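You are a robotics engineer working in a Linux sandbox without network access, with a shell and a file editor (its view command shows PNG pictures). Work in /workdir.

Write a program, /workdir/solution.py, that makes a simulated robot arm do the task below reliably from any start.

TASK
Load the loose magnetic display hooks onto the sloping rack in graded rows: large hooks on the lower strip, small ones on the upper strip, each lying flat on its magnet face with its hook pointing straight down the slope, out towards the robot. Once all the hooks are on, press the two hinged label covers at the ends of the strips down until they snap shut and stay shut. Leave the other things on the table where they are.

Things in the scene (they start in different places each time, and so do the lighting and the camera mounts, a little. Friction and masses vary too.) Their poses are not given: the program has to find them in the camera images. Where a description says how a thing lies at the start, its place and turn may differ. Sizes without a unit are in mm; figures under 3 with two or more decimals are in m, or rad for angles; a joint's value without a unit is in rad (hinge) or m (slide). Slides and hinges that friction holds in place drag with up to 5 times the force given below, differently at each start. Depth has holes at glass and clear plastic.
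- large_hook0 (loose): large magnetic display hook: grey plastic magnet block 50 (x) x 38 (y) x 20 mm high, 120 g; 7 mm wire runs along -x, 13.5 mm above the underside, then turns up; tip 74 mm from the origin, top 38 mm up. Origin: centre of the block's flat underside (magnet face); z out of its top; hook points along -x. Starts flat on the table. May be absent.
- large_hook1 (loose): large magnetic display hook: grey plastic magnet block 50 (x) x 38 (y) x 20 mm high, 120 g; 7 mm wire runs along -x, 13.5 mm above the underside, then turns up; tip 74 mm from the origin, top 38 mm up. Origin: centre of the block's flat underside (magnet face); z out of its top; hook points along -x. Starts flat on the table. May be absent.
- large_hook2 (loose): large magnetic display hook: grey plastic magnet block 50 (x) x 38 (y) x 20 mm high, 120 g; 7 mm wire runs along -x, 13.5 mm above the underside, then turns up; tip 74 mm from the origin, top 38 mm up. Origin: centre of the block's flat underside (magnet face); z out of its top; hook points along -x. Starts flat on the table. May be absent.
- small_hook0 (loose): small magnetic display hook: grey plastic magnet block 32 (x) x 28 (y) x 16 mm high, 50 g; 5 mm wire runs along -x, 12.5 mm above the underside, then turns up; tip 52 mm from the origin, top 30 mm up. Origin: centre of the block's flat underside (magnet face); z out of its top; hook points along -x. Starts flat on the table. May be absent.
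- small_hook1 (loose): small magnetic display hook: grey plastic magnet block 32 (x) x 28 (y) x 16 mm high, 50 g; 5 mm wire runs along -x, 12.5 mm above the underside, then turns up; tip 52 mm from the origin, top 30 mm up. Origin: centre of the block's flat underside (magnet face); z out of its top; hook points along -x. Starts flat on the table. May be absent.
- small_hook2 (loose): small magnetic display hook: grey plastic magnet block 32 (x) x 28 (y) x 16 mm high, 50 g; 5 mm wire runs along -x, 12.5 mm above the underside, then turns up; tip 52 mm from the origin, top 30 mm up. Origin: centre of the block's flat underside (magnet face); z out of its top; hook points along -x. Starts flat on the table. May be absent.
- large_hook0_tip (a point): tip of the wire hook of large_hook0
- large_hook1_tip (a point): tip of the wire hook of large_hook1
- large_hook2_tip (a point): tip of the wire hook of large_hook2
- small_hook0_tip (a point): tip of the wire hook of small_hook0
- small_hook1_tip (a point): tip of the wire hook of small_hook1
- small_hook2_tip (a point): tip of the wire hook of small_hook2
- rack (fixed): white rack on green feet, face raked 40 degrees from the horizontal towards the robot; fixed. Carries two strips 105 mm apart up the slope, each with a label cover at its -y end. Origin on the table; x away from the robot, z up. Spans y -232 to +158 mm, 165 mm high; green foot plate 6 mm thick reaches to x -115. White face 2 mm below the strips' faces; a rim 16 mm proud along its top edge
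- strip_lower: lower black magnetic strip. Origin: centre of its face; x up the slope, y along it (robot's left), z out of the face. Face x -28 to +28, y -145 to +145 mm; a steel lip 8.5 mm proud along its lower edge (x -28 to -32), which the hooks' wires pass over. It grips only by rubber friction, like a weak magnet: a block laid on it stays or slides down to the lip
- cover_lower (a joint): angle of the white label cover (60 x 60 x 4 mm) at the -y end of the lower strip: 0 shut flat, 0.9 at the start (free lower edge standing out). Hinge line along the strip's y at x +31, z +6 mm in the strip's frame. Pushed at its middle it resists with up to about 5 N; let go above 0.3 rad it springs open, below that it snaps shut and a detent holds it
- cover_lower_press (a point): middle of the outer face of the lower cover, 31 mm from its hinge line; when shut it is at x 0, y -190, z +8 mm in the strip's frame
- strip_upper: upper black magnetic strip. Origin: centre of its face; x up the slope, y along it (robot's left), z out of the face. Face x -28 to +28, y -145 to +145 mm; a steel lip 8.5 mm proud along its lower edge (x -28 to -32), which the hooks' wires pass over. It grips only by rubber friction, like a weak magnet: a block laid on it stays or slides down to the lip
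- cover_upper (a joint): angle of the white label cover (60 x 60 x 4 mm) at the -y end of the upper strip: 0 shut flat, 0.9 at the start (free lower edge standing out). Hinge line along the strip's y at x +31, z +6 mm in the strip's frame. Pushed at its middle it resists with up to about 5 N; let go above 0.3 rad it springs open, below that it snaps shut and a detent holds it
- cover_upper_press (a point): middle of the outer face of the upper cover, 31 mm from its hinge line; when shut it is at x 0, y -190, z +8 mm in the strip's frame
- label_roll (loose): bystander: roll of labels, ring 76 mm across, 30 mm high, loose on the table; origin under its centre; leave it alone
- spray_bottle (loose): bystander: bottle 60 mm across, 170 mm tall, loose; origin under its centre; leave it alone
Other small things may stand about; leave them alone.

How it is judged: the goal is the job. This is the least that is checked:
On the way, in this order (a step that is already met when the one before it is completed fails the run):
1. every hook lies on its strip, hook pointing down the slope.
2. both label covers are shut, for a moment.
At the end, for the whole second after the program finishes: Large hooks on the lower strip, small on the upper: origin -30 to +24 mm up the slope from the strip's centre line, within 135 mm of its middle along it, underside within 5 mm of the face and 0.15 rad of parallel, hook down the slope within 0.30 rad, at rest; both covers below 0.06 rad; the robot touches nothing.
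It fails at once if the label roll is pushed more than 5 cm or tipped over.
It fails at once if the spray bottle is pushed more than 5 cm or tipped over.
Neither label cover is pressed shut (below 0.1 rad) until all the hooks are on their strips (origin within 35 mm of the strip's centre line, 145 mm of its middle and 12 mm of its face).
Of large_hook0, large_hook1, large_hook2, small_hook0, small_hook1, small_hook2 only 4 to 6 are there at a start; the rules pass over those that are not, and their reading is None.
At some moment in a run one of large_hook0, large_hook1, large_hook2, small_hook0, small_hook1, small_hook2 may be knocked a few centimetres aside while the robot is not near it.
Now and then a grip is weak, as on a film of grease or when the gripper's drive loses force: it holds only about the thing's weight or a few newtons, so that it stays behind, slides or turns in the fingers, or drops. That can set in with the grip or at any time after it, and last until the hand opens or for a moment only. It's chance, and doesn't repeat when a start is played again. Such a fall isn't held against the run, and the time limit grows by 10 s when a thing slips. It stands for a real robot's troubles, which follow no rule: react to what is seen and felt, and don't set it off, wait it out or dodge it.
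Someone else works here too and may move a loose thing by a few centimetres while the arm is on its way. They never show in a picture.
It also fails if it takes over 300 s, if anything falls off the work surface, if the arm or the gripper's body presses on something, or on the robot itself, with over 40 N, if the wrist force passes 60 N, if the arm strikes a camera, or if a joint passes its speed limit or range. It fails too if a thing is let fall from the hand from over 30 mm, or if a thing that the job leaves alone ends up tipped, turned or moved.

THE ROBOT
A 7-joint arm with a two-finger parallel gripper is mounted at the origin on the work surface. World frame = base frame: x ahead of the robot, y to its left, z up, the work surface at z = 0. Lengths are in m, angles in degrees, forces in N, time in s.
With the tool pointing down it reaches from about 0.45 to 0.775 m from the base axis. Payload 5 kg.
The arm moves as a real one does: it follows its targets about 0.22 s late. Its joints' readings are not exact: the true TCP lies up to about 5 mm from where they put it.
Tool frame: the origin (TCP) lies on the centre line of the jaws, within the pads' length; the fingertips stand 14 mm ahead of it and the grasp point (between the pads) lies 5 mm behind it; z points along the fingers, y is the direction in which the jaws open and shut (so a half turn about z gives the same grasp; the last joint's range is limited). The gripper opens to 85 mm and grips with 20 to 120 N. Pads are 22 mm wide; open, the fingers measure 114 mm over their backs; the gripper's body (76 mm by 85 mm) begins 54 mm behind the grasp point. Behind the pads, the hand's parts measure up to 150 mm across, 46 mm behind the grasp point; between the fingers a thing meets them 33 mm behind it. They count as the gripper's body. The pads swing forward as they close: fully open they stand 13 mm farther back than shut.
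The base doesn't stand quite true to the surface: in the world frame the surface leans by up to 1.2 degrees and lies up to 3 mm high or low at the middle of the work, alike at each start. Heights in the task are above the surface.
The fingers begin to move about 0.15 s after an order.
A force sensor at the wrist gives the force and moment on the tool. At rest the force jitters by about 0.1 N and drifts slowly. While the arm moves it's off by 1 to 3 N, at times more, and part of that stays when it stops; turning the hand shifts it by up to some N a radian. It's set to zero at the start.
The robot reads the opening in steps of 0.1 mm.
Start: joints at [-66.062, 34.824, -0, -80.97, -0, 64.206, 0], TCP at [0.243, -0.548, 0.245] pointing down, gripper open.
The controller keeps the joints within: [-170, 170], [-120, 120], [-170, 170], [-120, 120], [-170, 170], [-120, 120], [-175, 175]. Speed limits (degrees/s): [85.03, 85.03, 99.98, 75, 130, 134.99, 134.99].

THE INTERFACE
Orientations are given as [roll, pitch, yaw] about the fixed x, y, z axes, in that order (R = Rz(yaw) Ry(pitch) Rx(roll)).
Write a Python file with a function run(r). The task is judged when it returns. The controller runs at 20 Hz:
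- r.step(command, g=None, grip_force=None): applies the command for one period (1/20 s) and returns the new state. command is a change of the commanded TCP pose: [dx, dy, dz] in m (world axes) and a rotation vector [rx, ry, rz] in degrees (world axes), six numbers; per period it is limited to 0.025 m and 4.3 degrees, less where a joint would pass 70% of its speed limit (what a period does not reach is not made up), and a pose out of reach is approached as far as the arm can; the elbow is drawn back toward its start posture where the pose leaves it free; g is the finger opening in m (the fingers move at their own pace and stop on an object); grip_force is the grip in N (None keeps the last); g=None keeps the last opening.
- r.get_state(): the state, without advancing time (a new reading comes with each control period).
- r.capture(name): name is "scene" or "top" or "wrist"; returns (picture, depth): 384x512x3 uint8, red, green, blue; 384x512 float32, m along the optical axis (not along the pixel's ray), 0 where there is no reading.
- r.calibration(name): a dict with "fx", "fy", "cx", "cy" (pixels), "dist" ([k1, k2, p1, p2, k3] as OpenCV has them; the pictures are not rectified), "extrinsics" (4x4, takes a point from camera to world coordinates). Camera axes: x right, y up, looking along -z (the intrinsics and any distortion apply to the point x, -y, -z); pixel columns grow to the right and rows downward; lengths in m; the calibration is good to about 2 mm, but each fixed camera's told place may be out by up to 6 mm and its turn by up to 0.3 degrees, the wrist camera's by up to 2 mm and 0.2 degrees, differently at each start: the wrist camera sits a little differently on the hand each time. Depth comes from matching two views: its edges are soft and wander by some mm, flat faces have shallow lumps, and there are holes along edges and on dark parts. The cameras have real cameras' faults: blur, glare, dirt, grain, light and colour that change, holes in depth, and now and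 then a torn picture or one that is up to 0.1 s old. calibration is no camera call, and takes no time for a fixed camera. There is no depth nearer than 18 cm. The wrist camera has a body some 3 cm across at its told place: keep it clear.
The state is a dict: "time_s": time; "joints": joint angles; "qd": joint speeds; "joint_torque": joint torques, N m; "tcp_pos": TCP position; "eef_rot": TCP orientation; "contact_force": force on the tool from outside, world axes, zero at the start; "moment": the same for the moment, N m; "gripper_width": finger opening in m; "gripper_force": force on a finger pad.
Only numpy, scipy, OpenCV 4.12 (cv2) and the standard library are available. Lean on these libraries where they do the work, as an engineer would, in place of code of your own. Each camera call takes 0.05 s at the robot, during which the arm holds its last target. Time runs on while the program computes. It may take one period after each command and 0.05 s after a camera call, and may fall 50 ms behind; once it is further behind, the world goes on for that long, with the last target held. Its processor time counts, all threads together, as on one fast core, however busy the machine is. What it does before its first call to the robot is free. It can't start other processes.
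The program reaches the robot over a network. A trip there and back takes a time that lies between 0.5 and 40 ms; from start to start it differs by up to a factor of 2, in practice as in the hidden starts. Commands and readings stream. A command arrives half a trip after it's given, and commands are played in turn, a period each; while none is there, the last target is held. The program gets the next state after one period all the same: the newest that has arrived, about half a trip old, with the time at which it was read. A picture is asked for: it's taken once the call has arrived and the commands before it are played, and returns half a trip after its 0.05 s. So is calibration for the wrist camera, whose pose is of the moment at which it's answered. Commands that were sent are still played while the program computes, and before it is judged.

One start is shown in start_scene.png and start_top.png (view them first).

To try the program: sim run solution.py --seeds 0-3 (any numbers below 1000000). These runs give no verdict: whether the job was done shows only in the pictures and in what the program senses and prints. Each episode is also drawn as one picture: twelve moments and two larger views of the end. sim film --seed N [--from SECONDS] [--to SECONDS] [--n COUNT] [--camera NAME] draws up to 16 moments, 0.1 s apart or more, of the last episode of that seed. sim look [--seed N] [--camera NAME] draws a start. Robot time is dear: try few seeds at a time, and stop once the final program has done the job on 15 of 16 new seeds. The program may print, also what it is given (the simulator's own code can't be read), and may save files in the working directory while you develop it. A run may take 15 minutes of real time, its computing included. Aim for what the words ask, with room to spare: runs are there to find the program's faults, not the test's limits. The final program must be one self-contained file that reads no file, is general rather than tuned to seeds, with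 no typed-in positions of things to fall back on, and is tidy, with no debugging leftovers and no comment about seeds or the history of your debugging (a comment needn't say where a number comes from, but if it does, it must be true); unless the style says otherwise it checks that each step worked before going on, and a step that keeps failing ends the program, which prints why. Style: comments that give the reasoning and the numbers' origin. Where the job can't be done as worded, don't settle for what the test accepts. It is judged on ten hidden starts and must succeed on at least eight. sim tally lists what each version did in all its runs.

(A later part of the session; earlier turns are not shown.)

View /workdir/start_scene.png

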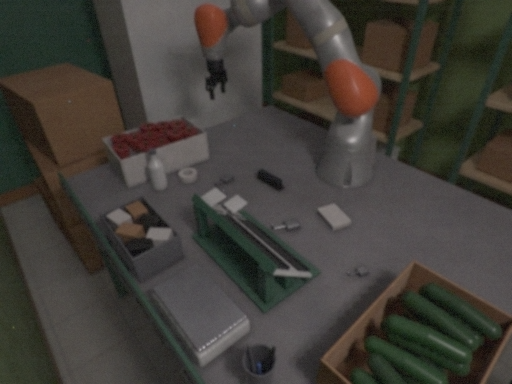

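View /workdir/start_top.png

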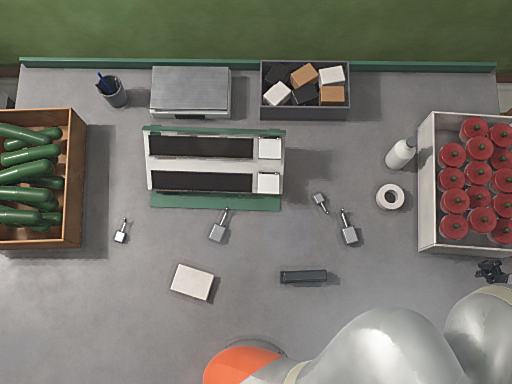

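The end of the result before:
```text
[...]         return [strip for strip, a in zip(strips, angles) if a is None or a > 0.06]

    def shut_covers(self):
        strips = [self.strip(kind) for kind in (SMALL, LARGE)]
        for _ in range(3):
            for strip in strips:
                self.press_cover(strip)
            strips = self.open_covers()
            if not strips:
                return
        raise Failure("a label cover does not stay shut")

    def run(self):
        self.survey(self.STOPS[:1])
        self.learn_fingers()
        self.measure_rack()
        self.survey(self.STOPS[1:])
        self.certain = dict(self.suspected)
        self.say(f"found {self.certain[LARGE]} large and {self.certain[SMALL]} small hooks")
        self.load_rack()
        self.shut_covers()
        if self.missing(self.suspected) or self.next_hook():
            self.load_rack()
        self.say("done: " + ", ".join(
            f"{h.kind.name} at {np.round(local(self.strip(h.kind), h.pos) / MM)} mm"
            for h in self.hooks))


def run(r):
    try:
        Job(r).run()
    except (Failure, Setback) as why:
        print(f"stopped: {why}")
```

```bash
cd /workdir && python3 -c "
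import cv2,glob
f=glob.glob('pics/film_*_308.png')[0];print(f,cv2.imread(f).shape)"; sim tally | tail -20
```

View /workdir/pics/film_70_308.png

```text
pics/film_70_308.png (1125, 1200, 3)
versions 1-10: 28 runs
version 11, t.py: 1 runs, on seeds 6; peak wrist force 7 N, highest fall 2 mm, largest shift of a thing to be left alone 0 mm
version 12, t.py: 1 runs, on seeds 6; peak wrist force 7 N, highest fall 2 mm, largest shift of a thing to be left alone 0 mm
version 13, t.py: 4 runs, on seeds 10-11,13-14; peak wrist force 27 N, highest fall 1 mm, largest shift of a thing to be left alone 0 mm
version 14, t.py: 1 runs, on seeds 12; peak wrist force 14 N, highest fall 17 mm, largest shift of a thing to be left alone 0 mm
version 15, t2.py: 1 runs, on seeds 7; peak wrist force 34 N, highest fall 1 mm, largest shift of a thing to be left alone 0 mm
version 16, t.py: 1 runs, on seeds 12; peak wrist force 25 N, highest fall 12 mm, largest shift of a thing to be left alone 0 mm
version 17, solution.py: 8 runs, on seeds 100-107; peak wrist force 63 N, highest fall 17 mm, largest shift of a thing to be left alone 0 mm
version 18, t.py: 1 runs, on seeds 106; peak wrist force 28 N, highest fall 0 mm, largest shift of a thing to be left alone 0 mm
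version 19, solution.py: 1 runs, on seeds 106; peak wrist force 84 N, highest fall 2 mm, largest shift of a thing to be left alone 0 mm
version 20, solution.py: 4 runs, on seeds 106,200-202; peak wrist force 30 N, highest fall 16 mm, largest shift of a thing to be left alone 0 mm
version 21, t.py: 2 runs, on seeds 201-202; peak wrist force 25 N, highest fall 16 mm, largest shift of a thing to be left alone 0 mm
version 22, solution.py as it stands: 17 runs, on seeds 202,300-315; peak wrist force 30 N, highest fall 38 mm, largest shift of a thing to be left alone 0 mm
```

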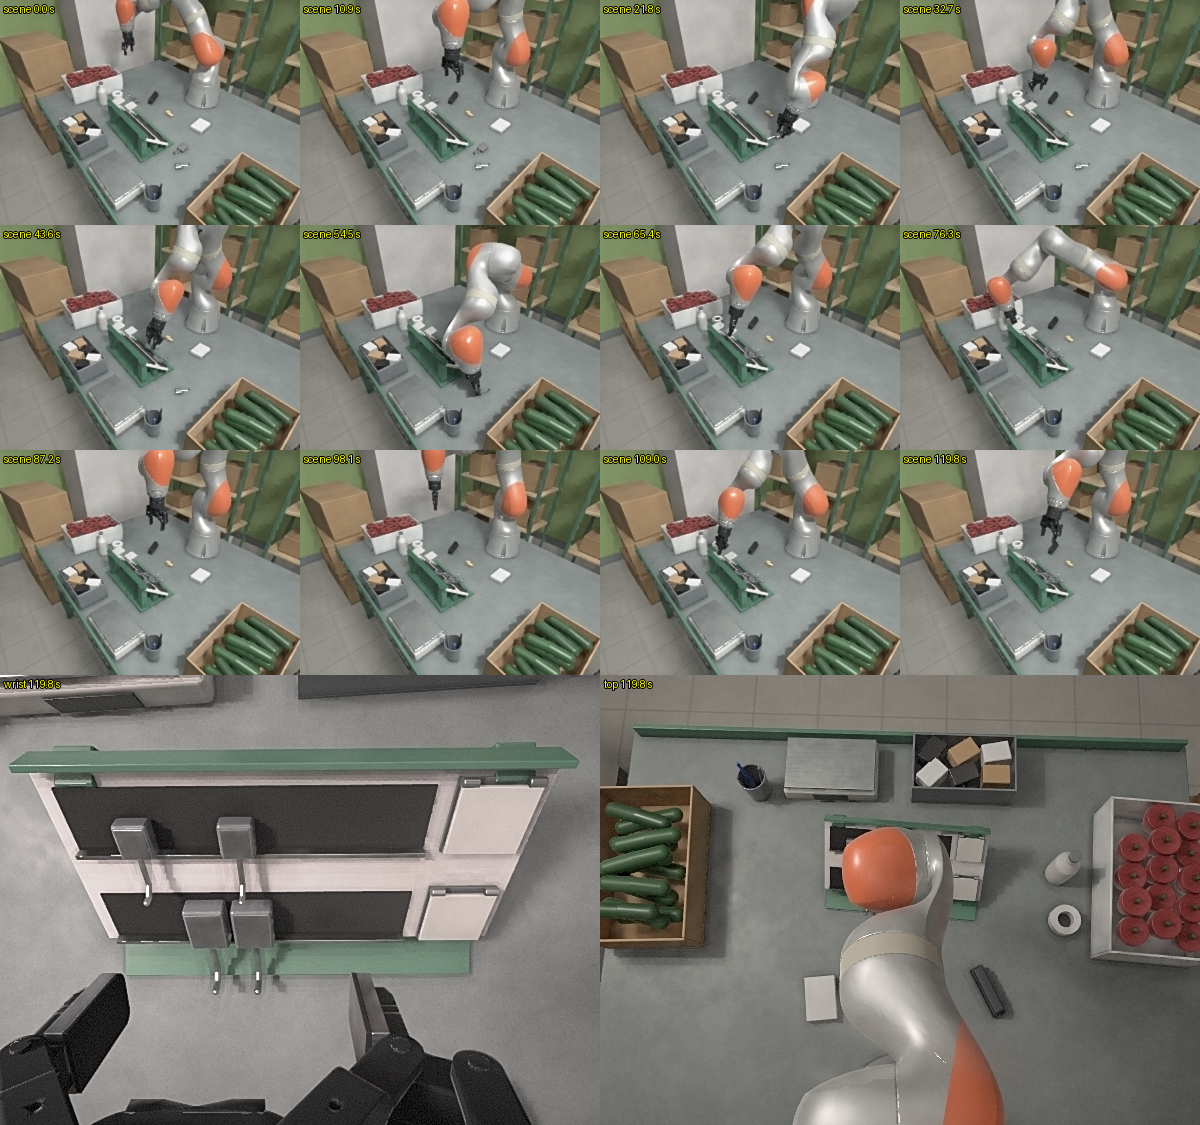

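```bash
cd /workdir && sim tally --help 2>&1 | head -20; sim film --seed 314 --from 40.5 --to 43.5 --n 16; sim film --seed 309 --from 54.5 --to 57.5 --n 16; sim film --seed 309 --from 118 --to 133 --n 16
```

```bash
cd /workdir && python3 -c "
import cv2,glob,numpy as np
for k,rg in enumerate((range(300,308),range(308,316))):
    t=[]
    for s in rg:
        im=cv2.imread(glob.glob(f'pics/film_*_{s}.png')[0])[675:]
        im=cv2.resize(im,(900,338),interpolation=cv2.INTER_AREA)
        cv2.putText(im,str(s),(380,25),0,0.8,(0,255,255),2); t.append(im)
    cv2.imwrite(f'end{k}.png',np.vstack([np.hstack(t[i:i+2]) for i in range(0,8,2)]))
"
```

```text
usage: sim tally [-h] [program]

positional arguments:
  program

options:
  -h, --help  show this help message and exit
picture: /workdir/pics/part_9_314.png
picture: /workdir/pics/part_10_309.png
picture: /workdir/pics/part_11_309.png
```

View /workdir/pics/part_9_314.png

View /workdir/pics/part_10_309.png

View /workdir/pics/part_11_309.png

View /workdir/end0.png

View /workdir/end1.png

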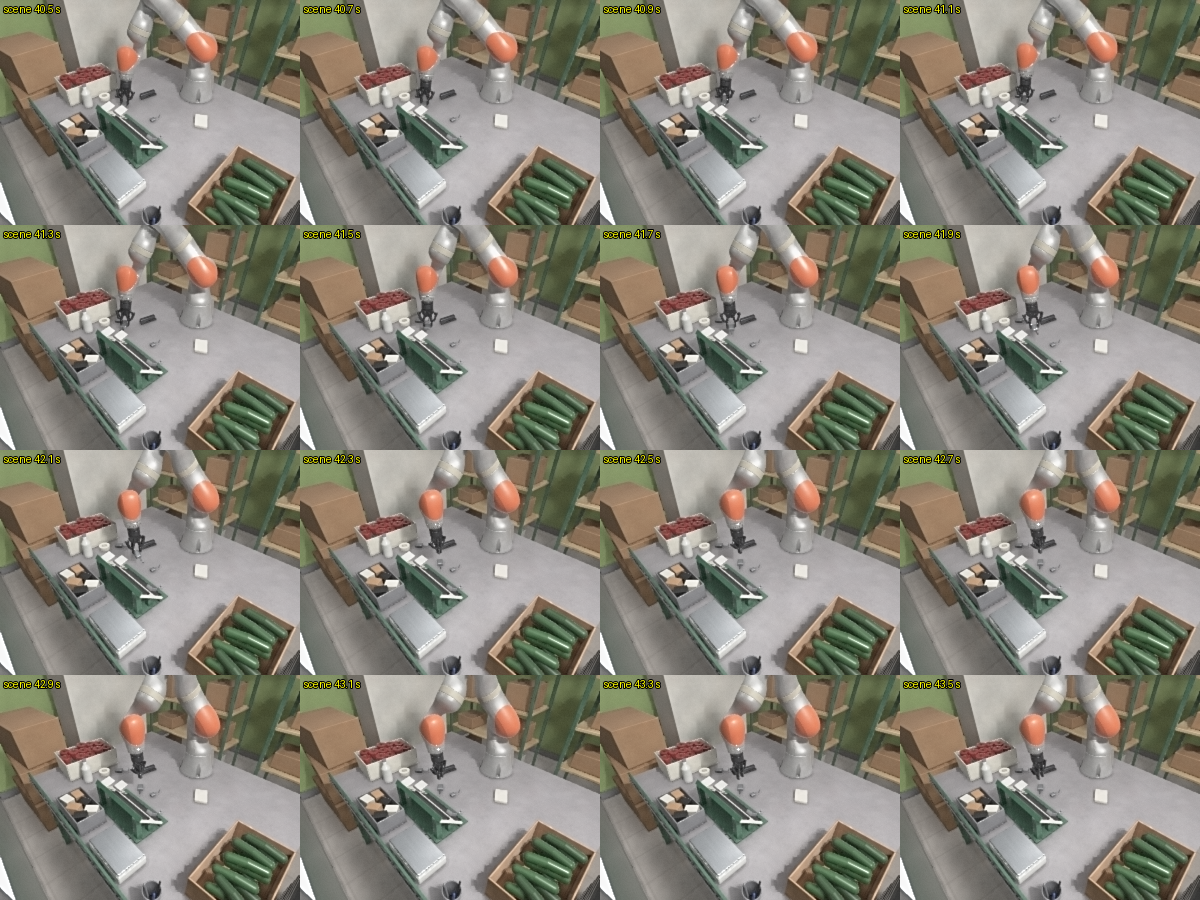

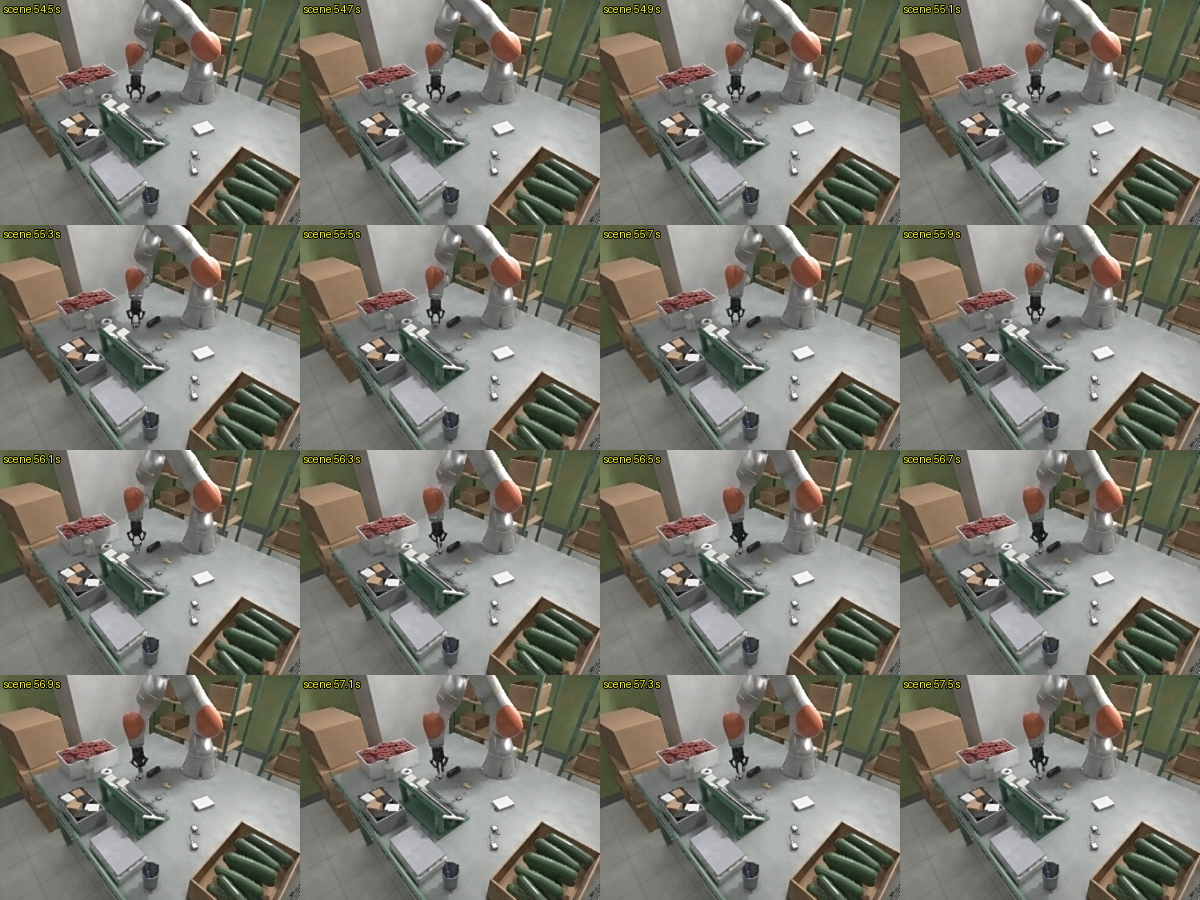

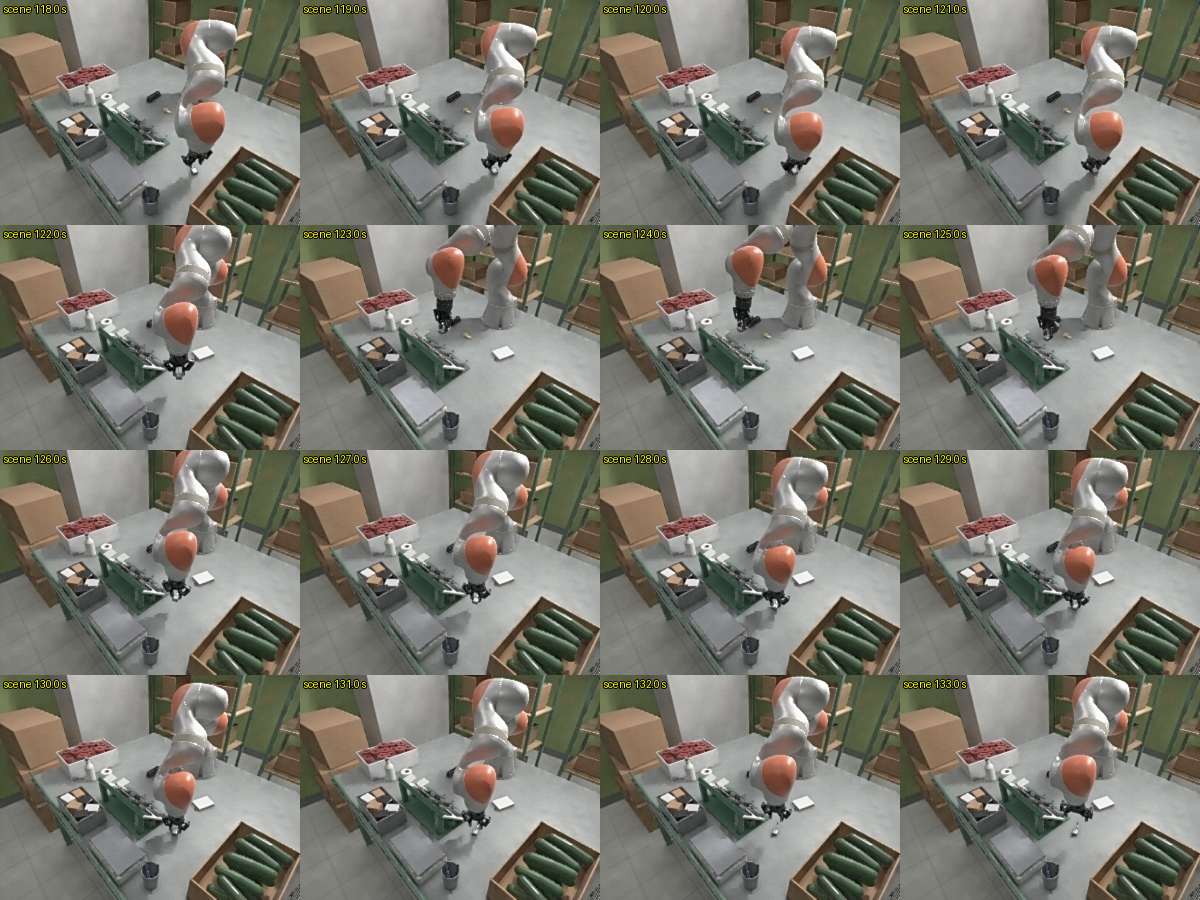

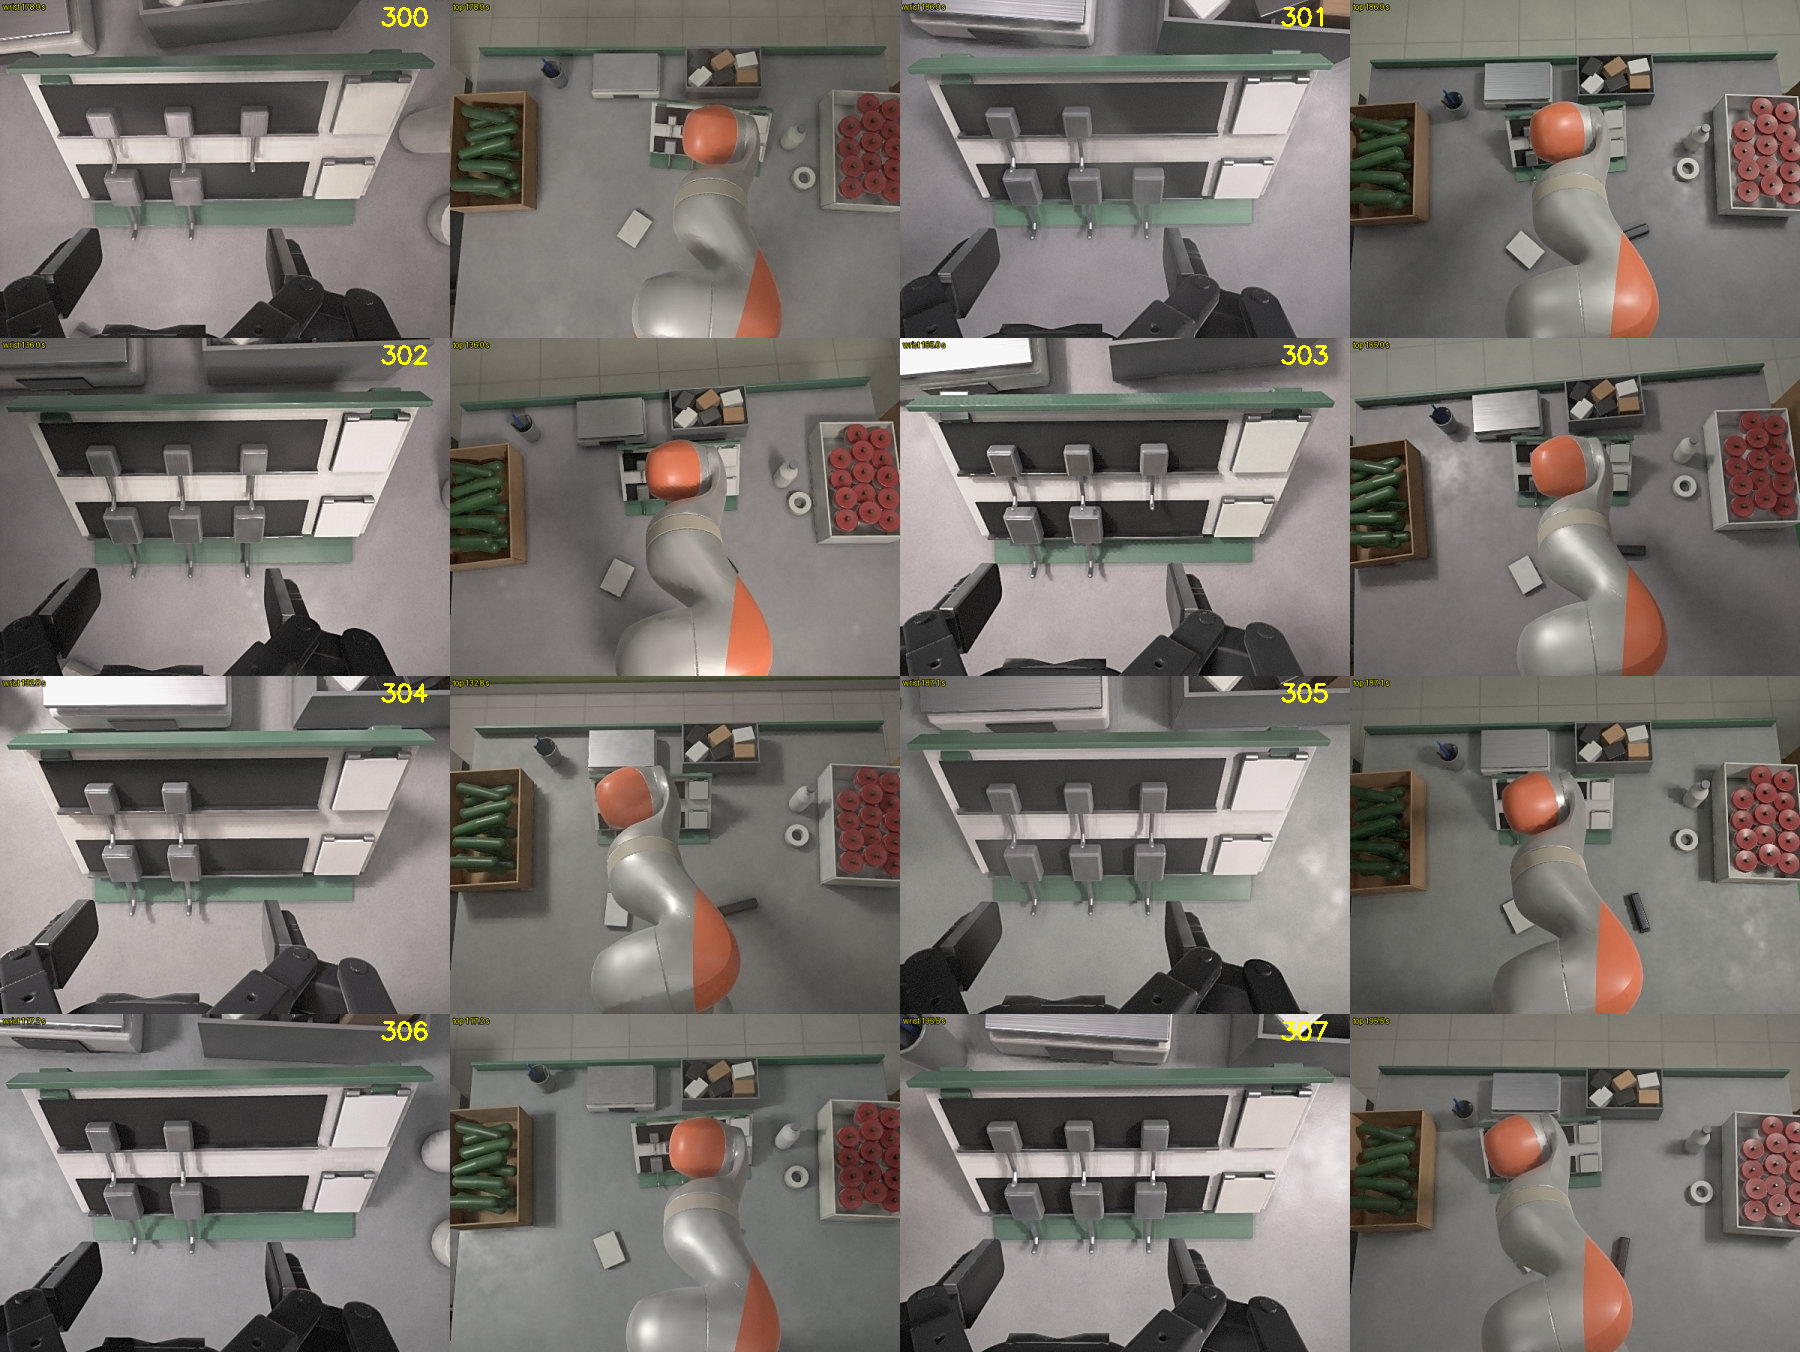

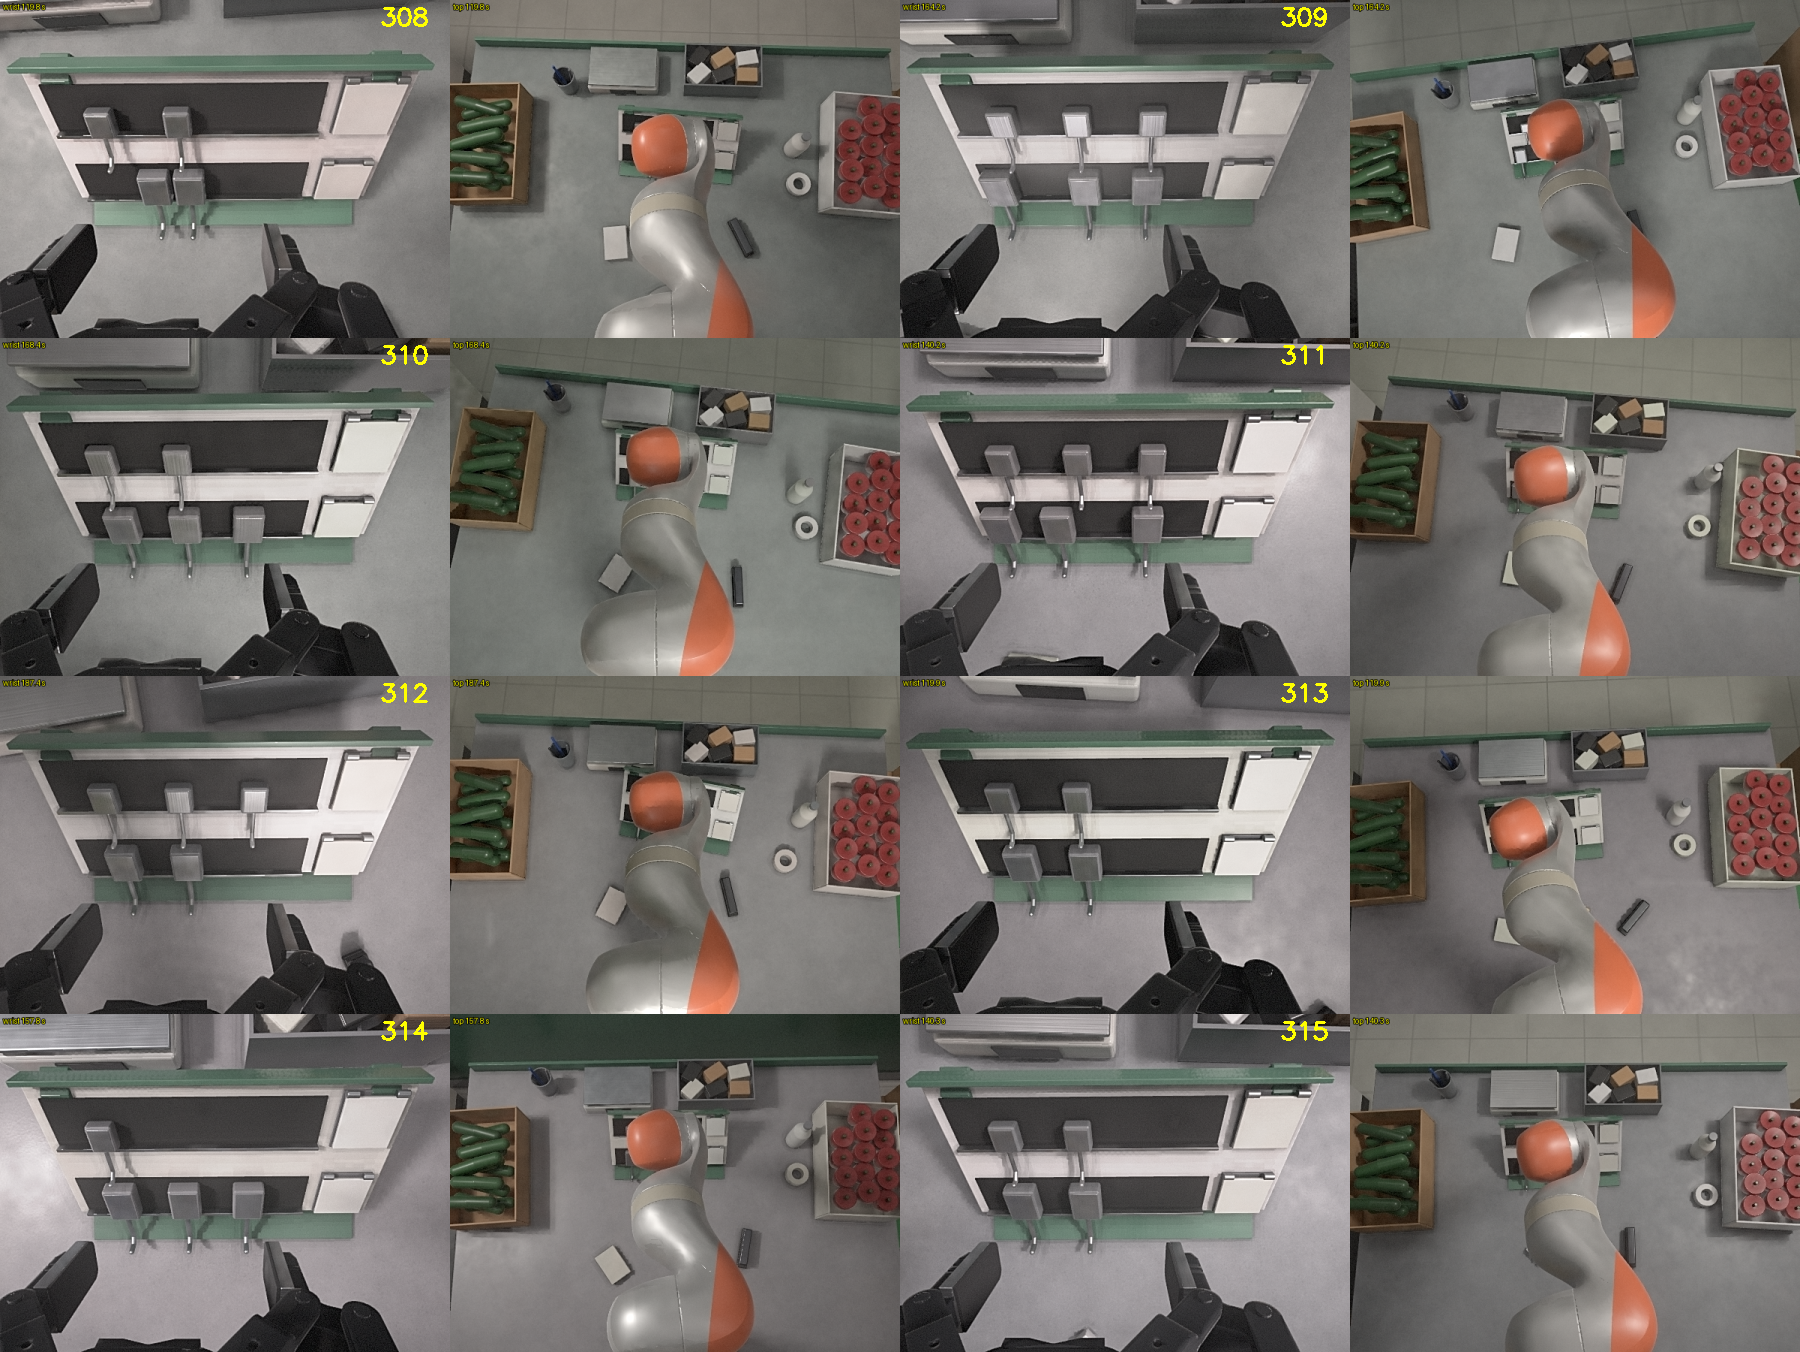

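```bash
cd /workdir && sim film --seed 314 --from 41.0 --to 42.5 --n 16 --camera wrist; for s in $(seq 300 315); do sim look --seed $s --camera top; done
```

```text
picture: /workdir/pics/part_12_314.png
picture: /workdir/pics/look_1.png
picture: /workdir/pics/look_2.png
picture: /workdir/pics/look_3.png
picture: /workdir/pics/look_4.png
picture: /workdir/pics/look_5.png
picture: /workdir/pics/look_6.png
picture: /workdir/pics/look_7.png
picture: /workdir/pics/look_8.png
picture: /workdir/pics/look_9.png
picture: /workdir/pics/look_10.png
picture: /workdir/pics/look_11.png
picture: /workdir/pics/look_12.png
picture: /workdir/pics/look_13.png
picture: /workdir/pics/look_14.png
picture: /workdir/pics/look_15.png
picture: /workdir/pics/look_16.png
```

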